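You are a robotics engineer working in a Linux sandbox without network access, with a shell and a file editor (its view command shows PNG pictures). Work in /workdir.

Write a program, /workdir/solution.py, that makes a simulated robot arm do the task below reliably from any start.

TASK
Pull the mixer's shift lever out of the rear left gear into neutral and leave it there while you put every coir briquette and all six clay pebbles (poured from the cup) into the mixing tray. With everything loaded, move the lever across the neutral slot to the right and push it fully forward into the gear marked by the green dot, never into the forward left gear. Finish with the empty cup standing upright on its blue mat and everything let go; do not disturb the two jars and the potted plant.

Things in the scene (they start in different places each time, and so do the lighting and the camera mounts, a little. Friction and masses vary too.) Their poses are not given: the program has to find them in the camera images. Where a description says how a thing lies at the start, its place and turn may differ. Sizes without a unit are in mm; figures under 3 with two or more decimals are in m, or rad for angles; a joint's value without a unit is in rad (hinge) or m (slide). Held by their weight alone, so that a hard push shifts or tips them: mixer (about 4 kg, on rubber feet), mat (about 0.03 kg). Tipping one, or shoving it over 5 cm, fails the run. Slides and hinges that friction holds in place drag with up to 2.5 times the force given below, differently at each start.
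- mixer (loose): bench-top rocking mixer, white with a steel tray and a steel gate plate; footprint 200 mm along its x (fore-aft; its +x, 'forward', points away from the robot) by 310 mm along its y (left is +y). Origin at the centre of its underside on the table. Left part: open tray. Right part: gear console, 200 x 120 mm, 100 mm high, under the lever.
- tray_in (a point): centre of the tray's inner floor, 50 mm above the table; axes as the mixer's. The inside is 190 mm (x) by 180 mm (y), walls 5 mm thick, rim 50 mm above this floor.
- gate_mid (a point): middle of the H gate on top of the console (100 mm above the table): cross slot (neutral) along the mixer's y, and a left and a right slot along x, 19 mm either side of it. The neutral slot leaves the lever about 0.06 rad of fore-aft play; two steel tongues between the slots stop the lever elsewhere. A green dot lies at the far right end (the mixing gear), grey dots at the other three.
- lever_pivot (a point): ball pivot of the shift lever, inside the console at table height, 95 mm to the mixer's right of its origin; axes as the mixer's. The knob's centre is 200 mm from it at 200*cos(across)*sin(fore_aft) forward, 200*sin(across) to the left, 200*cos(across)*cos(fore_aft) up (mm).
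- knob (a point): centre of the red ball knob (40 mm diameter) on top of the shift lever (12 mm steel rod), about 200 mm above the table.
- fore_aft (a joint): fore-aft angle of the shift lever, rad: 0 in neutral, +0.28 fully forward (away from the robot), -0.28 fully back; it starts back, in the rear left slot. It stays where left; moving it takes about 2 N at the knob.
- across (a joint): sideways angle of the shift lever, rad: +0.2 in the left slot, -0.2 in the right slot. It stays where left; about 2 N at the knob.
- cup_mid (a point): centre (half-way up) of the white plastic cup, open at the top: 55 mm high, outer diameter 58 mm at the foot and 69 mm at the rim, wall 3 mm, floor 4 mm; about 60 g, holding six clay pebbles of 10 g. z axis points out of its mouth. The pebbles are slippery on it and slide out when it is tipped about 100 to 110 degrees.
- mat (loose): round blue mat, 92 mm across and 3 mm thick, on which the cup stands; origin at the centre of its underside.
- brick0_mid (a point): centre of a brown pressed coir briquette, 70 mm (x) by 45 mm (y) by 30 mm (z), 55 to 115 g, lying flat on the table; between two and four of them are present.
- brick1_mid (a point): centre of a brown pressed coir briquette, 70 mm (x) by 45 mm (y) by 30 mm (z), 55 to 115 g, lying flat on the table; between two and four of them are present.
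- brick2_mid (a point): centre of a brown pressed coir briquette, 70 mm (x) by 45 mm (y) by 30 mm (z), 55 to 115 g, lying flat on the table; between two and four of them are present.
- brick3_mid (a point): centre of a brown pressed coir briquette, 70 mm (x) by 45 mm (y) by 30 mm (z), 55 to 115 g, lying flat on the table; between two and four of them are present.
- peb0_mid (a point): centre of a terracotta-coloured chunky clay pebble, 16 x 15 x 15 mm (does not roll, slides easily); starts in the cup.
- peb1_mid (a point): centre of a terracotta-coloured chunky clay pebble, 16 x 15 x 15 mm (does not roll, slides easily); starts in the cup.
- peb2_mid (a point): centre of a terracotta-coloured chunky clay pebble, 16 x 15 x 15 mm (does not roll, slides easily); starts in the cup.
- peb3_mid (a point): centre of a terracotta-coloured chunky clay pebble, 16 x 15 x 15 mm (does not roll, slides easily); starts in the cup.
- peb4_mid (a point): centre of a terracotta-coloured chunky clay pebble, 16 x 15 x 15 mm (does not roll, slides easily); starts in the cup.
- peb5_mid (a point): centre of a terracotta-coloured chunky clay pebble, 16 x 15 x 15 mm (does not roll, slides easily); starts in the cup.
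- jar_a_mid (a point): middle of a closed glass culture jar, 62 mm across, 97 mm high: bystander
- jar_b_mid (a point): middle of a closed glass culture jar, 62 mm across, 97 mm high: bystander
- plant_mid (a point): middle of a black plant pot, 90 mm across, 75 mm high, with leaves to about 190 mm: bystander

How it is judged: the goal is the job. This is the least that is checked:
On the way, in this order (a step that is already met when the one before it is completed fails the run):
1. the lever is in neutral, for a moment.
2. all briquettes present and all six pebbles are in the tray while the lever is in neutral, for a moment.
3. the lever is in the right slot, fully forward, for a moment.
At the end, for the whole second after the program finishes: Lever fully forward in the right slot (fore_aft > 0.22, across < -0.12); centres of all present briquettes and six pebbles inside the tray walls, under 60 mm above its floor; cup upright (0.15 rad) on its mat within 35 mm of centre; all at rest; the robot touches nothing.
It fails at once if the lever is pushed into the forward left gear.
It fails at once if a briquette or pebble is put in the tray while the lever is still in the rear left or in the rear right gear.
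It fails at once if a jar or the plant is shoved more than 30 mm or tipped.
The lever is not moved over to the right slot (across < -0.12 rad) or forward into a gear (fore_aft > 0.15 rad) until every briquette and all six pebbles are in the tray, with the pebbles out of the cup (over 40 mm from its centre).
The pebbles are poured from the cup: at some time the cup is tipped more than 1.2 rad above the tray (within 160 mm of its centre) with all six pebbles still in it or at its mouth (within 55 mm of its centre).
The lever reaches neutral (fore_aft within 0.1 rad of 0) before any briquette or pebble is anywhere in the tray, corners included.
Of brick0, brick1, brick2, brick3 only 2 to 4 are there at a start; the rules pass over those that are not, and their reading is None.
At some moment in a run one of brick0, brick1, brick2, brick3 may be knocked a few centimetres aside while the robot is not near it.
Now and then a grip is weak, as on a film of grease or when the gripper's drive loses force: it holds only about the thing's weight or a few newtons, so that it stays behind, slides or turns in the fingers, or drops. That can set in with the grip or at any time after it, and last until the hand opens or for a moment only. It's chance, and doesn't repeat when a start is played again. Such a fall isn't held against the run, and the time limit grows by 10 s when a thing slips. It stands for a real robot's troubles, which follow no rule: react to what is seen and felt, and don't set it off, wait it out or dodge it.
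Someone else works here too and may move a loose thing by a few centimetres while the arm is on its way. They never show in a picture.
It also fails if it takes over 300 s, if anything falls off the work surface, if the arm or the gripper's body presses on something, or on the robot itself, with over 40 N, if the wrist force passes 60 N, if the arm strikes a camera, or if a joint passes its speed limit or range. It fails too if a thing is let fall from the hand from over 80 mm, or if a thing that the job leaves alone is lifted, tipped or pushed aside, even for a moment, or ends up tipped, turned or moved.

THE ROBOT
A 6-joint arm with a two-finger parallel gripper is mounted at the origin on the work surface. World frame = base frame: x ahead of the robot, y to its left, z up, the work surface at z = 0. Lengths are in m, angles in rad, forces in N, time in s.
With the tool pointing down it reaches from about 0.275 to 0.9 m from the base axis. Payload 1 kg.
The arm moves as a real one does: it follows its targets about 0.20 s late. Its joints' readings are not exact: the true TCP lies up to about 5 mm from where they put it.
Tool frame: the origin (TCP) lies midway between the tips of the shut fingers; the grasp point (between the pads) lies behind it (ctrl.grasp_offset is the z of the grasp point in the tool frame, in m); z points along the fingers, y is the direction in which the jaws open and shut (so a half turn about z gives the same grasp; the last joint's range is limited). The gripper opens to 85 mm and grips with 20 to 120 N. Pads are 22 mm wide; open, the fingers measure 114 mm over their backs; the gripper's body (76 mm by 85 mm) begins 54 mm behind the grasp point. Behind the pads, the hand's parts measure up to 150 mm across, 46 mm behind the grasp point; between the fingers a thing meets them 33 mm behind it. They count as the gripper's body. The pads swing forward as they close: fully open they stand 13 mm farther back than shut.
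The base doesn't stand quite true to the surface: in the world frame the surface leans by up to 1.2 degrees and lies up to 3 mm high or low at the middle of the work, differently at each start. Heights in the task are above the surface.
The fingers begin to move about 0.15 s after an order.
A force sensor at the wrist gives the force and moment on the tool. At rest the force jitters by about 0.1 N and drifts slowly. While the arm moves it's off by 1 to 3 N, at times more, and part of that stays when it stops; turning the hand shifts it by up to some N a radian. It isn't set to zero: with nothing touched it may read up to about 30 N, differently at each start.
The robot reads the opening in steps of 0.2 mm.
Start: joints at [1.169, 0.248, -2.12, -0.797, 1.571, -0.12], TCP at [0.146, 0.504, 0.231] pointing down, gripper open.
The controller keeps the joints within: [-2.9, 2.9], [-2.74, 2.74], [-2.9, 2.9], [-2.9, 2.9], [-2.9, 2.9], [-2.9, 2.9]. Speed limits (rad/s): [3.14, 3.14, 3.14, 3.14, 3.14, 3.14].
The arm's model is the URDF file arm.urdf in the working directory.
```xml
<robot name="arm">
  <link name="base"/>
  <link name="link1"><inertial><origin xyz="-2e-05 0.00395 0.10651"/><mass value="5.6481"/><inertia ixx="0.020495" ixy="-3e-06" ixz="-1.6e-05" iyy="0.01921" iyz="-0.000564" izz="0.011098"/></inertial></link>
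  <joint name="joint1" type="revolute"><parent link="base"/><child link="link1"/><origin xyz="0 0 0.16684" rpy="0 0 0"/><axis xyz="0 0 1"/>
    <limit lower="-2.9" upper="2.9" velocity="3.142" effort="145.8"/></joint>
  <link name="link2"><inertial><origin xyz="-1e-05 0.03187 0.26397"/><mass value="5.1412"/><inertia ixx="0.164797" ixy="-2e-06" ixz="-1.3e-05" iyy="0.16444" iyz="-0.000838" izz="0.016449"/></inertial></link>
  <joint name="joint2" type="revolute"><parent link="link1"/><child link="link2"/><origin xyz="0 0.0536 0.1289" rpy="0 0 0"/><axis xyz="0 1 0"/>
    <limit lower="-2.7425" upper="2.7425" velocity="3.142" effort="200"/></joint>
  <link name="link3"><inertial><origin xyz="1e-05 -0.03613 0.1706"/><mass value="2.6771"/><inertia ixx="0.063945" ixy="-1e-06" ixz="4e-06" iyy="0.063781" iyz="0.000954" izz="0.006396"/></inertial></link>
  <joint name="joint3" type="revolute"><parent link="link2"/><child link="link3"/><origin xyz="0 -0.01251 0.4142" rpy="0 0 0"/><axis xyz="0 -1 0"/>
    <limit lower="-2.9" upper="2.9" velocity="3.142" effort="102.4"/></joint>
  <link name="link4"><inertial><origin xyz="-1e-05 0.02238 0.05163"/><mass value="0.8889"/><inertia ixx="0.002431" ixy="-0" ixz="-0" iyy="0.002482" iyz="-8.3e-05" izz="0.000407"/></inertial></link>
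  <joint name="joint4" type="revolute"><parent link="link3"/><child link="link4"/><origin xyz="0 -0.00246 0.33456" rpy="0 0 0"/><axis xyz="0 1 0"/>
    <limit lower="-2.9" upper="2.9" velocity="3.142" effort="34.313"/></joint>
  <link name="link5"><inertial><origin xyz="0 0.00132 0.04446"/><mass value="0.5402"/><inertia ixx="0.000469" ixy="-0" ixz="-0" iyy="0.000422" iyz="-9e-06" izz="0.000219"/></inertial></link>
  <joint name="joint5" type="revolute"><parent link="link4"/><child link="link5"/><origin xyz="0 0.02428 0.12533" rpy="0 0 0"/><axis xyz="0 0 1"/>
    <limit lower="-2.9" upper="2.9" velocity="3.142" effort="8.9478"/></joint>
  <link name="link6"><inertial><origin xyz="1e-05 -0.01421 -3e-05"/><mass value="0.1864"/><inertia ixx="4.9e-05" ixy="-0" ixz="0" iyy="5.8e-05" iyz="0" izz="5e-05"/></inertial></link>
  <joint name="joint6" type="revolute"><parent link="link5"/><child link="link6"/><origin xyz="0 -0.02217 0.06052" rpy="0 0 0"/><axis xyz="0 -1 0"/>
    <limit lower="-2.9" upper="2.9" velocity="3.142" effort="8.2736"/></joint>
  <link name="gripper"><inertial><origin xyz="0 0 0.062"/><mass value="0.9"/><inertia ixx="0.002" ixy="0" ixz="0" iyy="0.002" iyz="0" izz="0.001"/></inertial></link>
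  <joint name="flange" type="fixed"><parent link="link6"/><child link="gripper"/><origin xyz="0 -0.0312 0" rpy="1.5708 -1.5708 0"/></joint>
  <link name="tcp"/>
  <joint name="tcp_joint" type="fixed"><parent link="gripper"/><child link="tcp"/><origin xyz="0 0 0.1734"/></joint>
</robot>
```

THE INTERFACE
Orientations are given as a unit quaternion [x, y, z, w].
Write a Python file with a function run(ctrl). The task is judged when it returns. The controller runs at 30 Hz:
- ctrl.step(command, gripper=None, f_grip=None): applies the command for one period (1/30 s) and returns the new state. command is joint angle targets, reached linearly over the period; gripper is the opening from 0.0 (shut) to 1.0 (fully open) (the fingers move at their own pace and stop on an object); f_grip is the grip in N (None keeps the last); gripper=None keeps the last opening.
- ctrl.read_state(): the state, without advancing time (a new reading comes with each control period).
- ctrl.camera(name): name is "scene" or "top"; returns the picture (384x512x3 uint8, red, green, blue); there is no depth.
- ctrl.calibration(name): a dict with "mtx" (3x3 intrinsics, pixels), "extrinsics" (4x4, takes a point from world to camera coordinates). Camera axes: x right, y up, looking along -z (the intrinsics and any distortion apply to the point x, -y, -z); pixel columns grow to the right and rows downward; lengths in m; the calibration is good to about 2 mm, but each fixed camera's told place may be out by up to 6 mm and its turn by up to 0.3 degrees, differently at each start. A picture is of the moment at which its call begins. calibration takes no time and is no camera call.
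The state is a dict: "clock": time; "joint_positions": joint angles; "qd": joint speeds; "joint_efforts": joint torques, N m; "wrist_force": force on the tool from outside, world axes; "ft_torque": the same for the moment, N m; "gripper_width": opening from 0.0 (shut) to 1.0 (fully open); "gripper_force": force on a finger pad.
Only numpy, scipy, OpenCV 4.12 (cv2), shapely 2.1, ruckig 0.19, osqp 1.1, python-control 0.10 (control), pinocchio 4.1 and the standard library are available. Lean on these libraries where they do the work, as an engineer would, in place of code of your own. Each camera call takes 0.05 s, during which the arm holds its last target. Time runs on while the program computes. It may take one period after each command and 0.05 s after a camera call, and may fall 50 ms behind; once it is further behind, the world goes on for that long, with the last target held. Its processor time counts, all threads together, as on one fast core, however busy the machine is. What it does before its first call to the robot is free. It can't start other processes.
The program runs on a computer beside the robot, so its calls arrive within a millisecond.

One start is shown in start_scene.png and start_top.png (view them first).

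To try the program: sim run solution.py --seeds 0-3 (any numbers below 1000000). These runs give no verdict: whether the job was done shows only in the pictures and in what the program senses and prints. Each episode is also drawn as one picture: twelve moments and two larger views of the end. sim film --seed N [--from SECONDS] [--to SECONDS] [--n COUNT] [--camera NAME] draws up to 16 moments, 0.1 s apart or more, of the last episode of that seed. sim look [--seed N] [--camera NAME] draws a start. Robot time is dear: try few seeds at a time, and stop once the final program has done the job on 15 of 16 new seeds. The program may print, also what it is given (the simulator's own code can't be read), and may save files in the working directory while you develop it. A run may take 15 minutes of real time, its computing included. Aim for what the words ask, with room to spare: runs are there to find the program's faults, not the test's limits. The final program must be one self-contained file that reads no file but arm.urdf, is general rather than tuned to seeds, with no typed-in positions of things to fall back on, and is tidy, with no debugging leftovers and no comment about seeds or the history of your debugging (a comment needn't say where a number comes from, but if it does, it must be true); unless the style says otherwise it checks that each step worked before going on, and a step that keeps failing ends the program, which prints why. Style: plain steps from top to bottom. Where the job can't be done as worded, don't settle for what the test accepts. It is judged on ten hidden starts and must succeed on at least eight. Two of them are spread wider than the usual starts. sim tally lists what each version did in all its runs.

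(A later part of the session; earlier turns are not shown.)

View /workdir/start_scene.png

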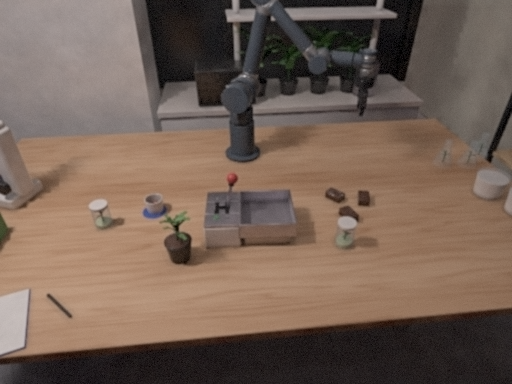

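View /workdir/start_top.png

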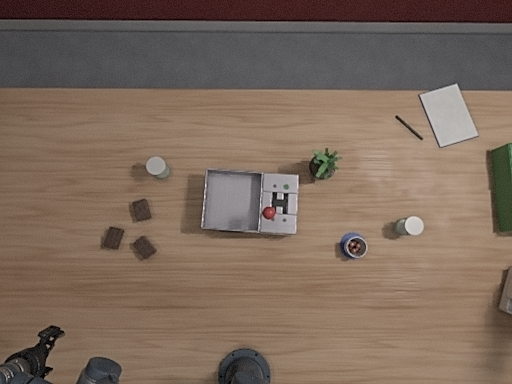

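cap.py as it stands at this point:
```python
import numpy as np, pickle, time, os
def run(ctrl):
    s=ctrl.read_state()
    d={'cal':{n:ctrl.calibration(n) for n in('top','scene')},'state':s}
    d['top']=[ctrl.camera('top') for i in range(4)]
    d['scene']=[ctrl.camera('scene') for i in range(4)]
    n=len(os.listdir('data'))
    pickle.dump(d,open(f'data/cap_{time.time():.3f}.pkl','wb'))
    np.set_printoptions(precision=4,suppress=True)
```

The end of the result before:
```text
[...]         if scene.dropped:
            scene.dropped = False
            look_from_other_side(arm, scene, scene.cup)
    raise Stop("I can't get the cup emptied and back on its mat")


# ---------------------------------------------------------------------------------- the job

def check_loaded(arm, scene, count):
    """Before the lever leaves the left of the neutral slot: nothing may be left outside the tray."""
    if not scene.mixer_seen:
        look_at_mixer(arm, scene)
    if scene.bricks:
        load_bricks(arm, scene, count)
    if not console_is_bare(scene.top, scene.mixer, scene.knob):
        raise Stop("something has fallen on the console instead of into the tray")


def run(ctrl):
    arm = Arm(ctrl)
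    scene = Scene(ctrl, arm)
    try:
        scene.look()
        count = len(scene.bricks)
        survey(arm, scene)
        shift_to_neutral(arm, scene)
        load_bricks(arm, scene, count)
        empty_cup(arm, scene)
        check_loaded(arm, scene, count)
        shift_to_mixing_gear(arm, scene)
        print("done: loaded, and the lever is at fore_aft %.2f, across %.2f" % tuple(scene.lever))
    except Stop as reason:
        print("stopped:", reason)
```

```bash
cd /workdir; python - <<'E'
import pickle,glob,numpy as np
for f in glob.glob('logs/*.pkl'):
    q=pickle.load(open(f,'rb'))[1][:,-6:];print(q[:,2].min().round(2),end=' ')
E
echo; sim run solution.py --seeds 100-107
```

```text
-2.75 -2.75 -2.75 -2.75 -2.75 -2.77 -2.75 -2.77 -2.77 -2.75 -2.75 -2.75 
seed 100: ran (154.72 s, 0.88 s of it while the program computed)
  peaks (forces smoothed over 0.04 s; joint_speed as a share of its limit): {'wrist_N': 35.13, 'joint_speed': 0.5}; upsets: ['brick3 knocked at 8.7 s']
  printed:
    done: loaded, and the lever is at fore_aft 0.29, across -0.20
seed 101: ran (121.97 s, 0.5 s of it while the program computed)
  peaks (forces smoothed over 0.04 s; joint_speed as a share of its limit): {'wrist_N': 24.33, 'joint_speed': 0.5}; upsets: ['brick2 knocked at 32.5 s']
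  printed:
    done: loaded, and the lever is at fore_aft 0.30, across -0.20
seed 102: ran (117.34 s, 0.34 s of it while the program computed)
  peaks (forces smoothed over 0.04 s; joint_speed as a share of its limit): {'wrist_N': 27.8, 'joint_speed': 0.5}; upsets: ['brick1 knocked at 11.6 s', 'brick0 was moved 26 mm at 33.6 s']
  printed:
    done: loaded, and the lever is at fore_aft 0.31, across -0.20
seed 103: ran (151.72 s, 0.62 s of it while the program computed)
  peaks (forces smoothed over 0.04 s; joint_speed as a share of its limit): {'wrist_N': 26.09, 'joint_speed': 0.5}; upsets: ['brick0 was moved 18 mm at 13.8 s', 'brick2 knocked at 25.0 s']
  printed:
    done: loaded, and the lever is at fore_aft 0.29, across -0.20
seed 104: ran (164.52 s, 0.86 s of it while the program computed)
  peaks (forces smoothed over 0.04 s; joint_speed as a share of its limit): {'wrist_N': 27.36, 'joint_speed': 0.51}; upsets: ['brick0 knocked at 31.0 s']
  printed:
    done: loaded, and the lever is at fore_aft 0.30, across -0.19
seed 105: ran (135.92 s, 0.33 s of it while the program computed)
  peaks (forces smoothed over 0.04 s; joint_speed as a share of its limit): {'wrist_N': 26.47, 'joint_speed': 0.51}; upsets: ['brick0 was moved 29 mm at 5.6 s', 'brick1 knocked at 31.1 s']
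  printed:
    done: loaded, and the lever is at fore_aft 0.31, across -0.20
seed 106: ran (122.33 s, 0.62 s of it while the program computed)
  peaks (forces smoothed over 0.04 s; joint_speed as a share of its limit): {'wrist_N': 32.88, 'joint_speed': 0.5}; upsets: ['brick1 knocked at 50.0 s']
  printed:
    done: loaded, and the lever is at fore_aft 0.30, across -0.19
seed 107: ran (121.12 s, 0.42 s of it while the program computed)
  peaks (forces smoothed over 0.04 s; joint_speed as a share of its limit): {'wrist_N': 26.59, 'joint_speed': 0.5}; upsets: ['brick0 knocked at 54.8 s']
  printed:
    done: loaded, and the lever is at fore_aft 0.29, across -0.20
seed 100 drawn, picture: /workdir/pics/film_60_100.png
seed 101 drawn, picture: /workdir/pics/film_60_101.png
seed 102 drawn, picture: /workdir/pics/film_60_102.png
seed 103 drawn, picture: /workdir/pics/film_60_103.png
seed 104 drawn, picture: /workdir/pics/film_60_104.png
seed 105 drawn, picture: /workdir/pics/film_60_105.png
seed 106 drawn, picture: /workdir/pics/film_60_106.png
seed 107 drawn, picture: /workdir/pics/film_60_107.png
8 run
```

```bash
cd /workdir; cat > ends.py <<'E'
import cv2,numpy as np,sys,glob,os
o=[]
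for s in sys.argv[1:]:
    f=max(glob.glob(f'pics/film_*_{s}.png'),key=os.path.getmtime);im=cv2.imread(f)[675:,:600][135:330,100:500]
    im=cv2.resize(np.clip(im*1.3,0,255).astype(np.uint8),None,fx=2.45,fy=2.45,interpolation=cv2.INTER_CUBIC);cv2.putText(im,s,(5,25),0,.9,(0,0,255),2);o.append(im)
cv2.imwrite('m.png',np.vstack([np.hstack(o[i:i+2]) for i in range(0,len(o),2)]))
E
python ends.py $(seq 100 107)
```

View /workdir/m.png

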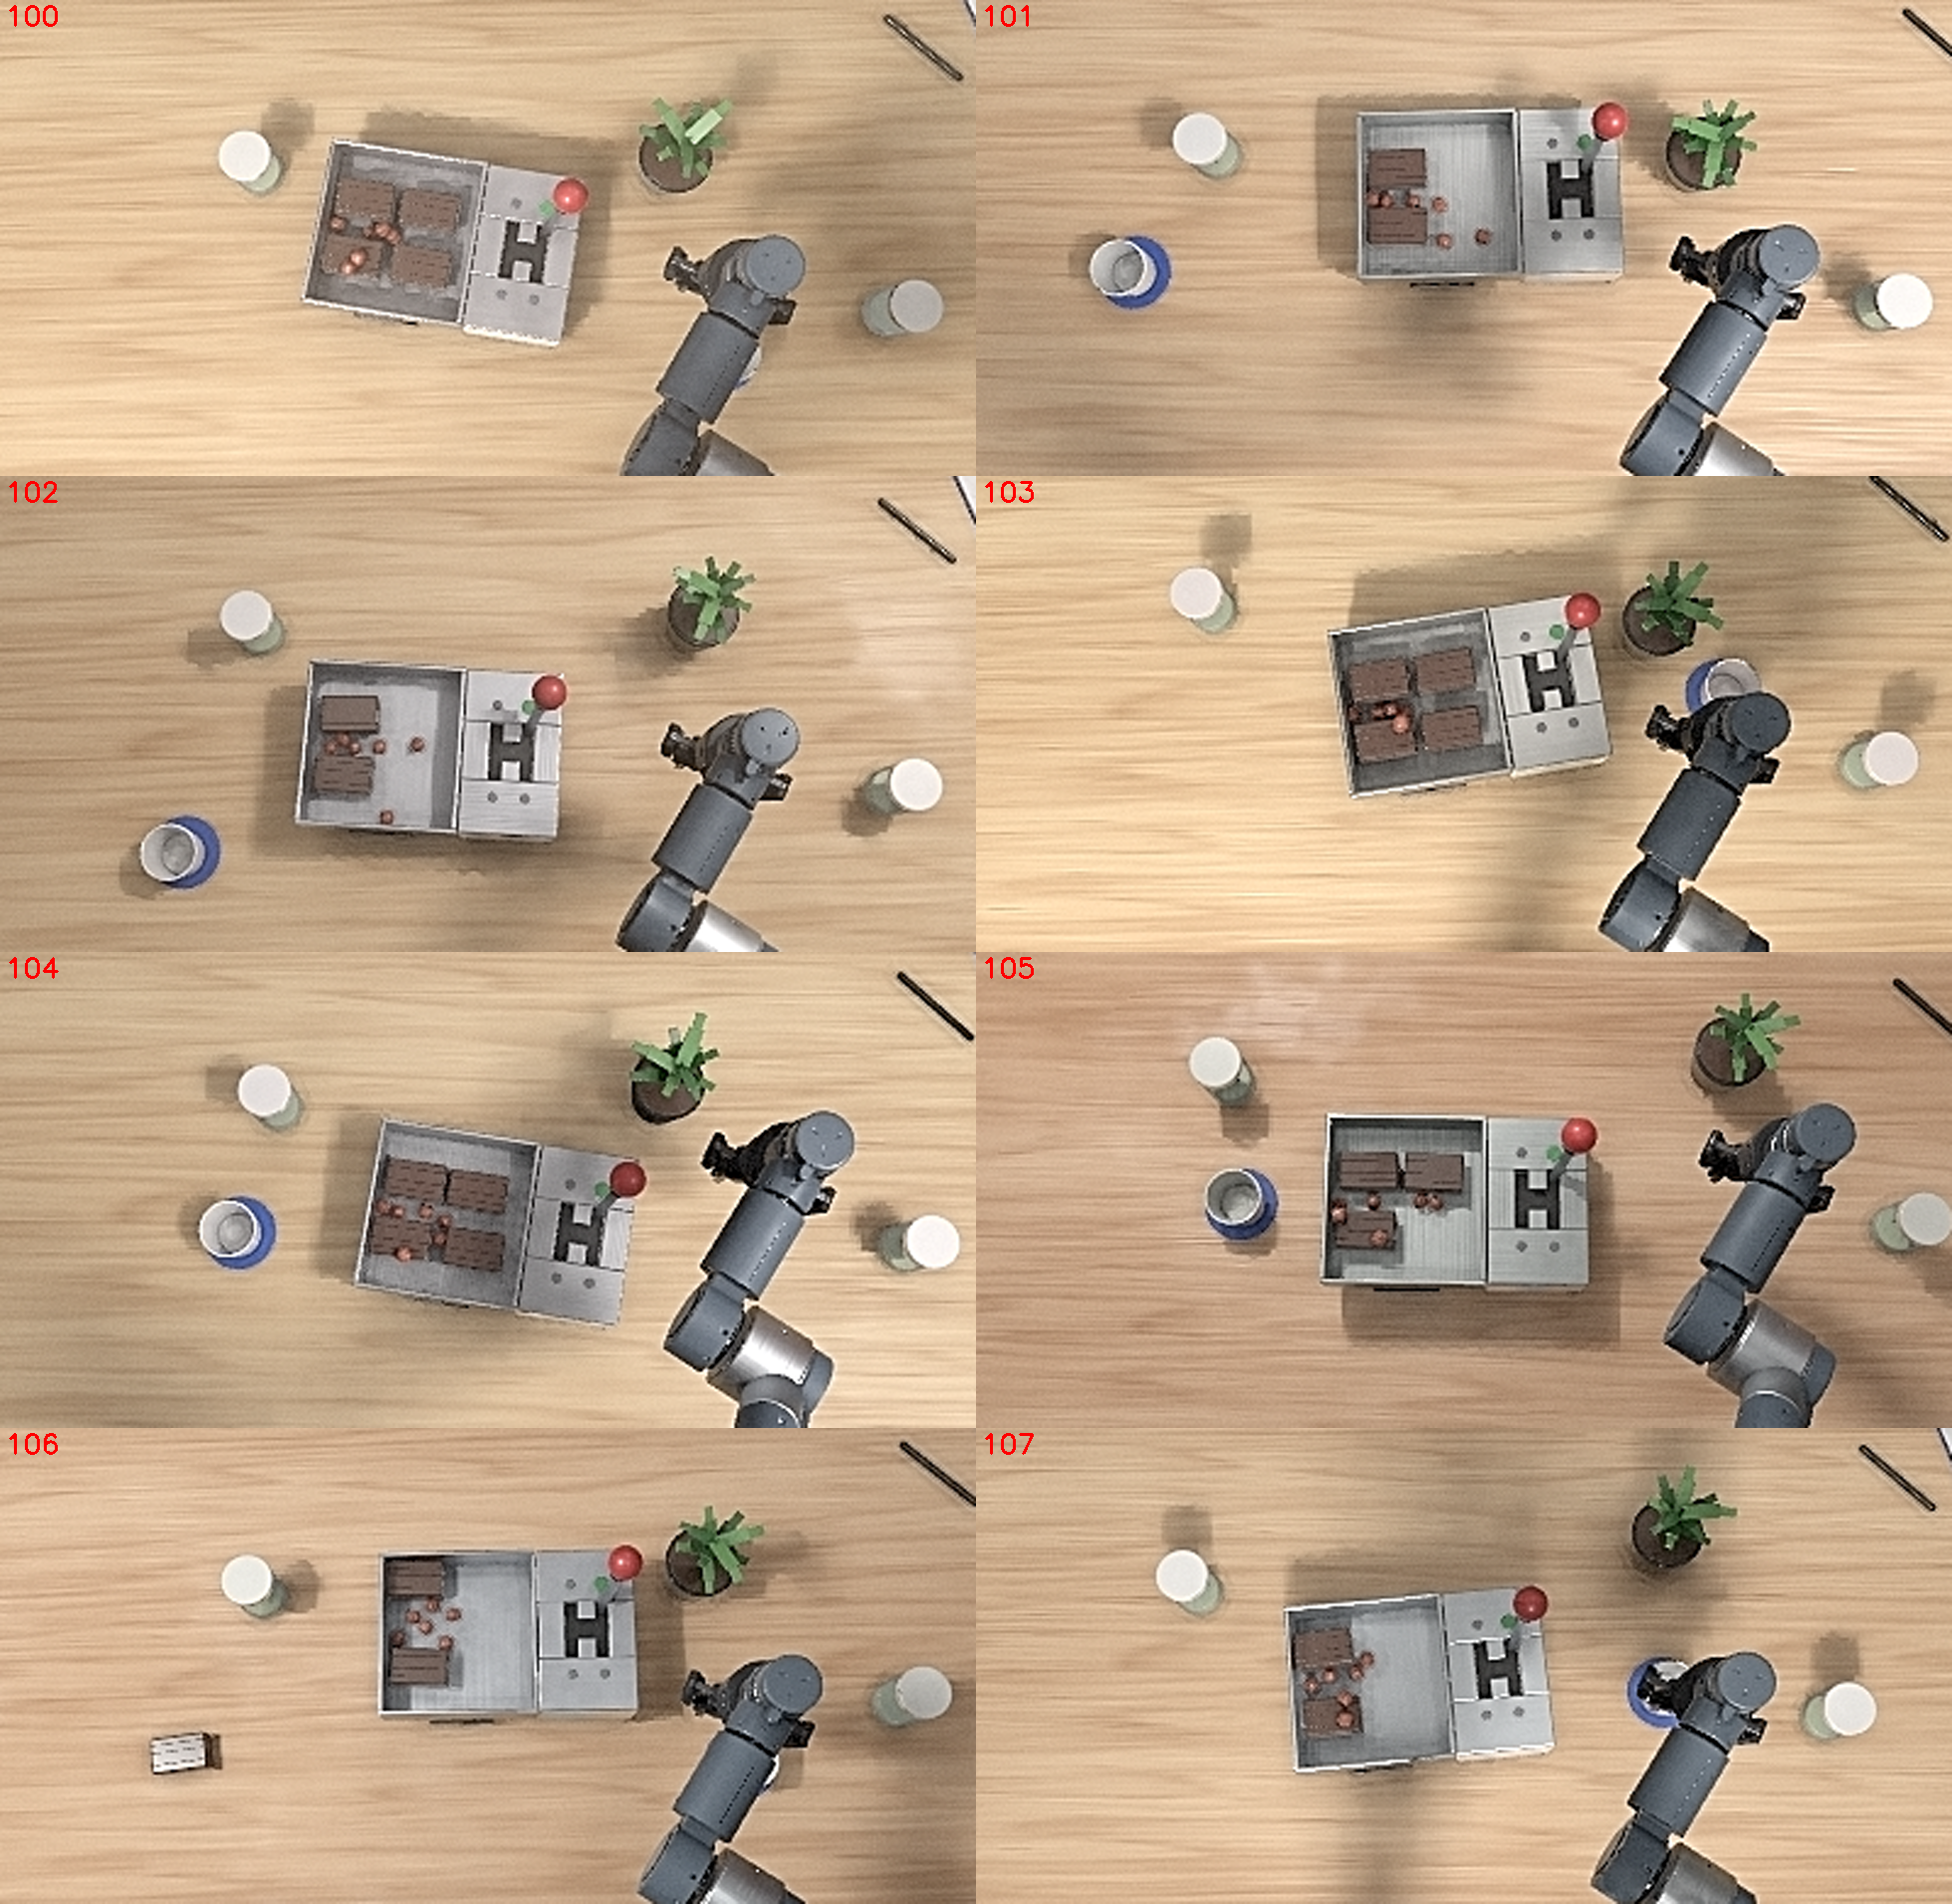

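```bash
cd /workdir; echo '{}' > drop.json; sim run dev.py --seeds 106 > r.txt; cat r.txt | cut -c1-170; sed -i 's/range(4)/range(3)/g' cap.py;  sim run cap.py --seeds 200-259 | grep -c ran
```

```text
seed 106: ran (120.28 s, 0.55 s of it while the program computed)
  peaks (forces smoothed over 0.04 s; joint_speed as a share of its limit): {'wrist_N': 32.88, 'joint_speed': 0.5}; upsets: ['brick1 knocked at 50.1 s']
  printed:
    0.0 tag 19269
    11.6 DBG tips [0.6236 1.2944] -0.28 0.9641
    20.1 DBG tips [0.6724 0.3055] -0.73 0.9595
    20.1 DBG table [[ 0.591   0.4658  0.005 ]
     [ 0.2451  0.3601 -0.0011]
     [ 0.245  -0.36   -0.0094]] 0.0142 0.0115 -0.0088
    22.7 DBG lever [-0.2114  0.1946]
    35.5 DBG lever [0.0008 0.1972]
    37.6 DBG bricks [[0.608, 0.336], [0.496, 0.26]] 0 [0.0011 0.1966]
    37.6 DBG grasp 0.0486 [0.4957 0.2602 0.026  1.6301 0.    ] 0.079 0.03
    48.2 DBG set 0.007 0.0435
    51.1 DBG bricks [[0.608, 0.336]] 328 [0.0004 0.1949]
    51.1 DBG grasp 0.0226 [0.608  0.336  0.026  0.4483 0.    ] 0.079 0.03
    61.4 DBG set 0.0052 0.0435
    65.6 DBG cup off [0.0034 0.0004] 646
    65.6 DBG cup pose (np.float64(0.06987309097745623), array([ 0.4806, -0.3097,  0.041 , -1.9725,  0.85  ]))
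    70.5 DBG cup depth 0.0
    71.4 DBG pour 0.0121 [ 0.0013 -0.022 ]
    75.7 DBG follow None
    82.9 DBG in hand 0.85 0.1522
    82.9 DBG cup pose (np.float64(0.06939764705633722), array([ 0.4773, -0.3111,  0.041 , -1.9775,  0.85  ]))
    88.3 DBG cup set 0.0023
    91.4 DBG cup off [ 0.0001 -0.0005] 839
    104.8 DBG rims [0.06]
    104.8 DBG lever [ 0.0105 -0.1906]
    118.8 DBG rims [0.06]
    118.8 DBG lever [ 0.2996 -0.191 ]
    118.8 done: loaded, and the lever is at fore_aft 0.30, across -0.19
seed 106 drawn, picture: /workdir/pics/film_61_106.png
1 run
60
```

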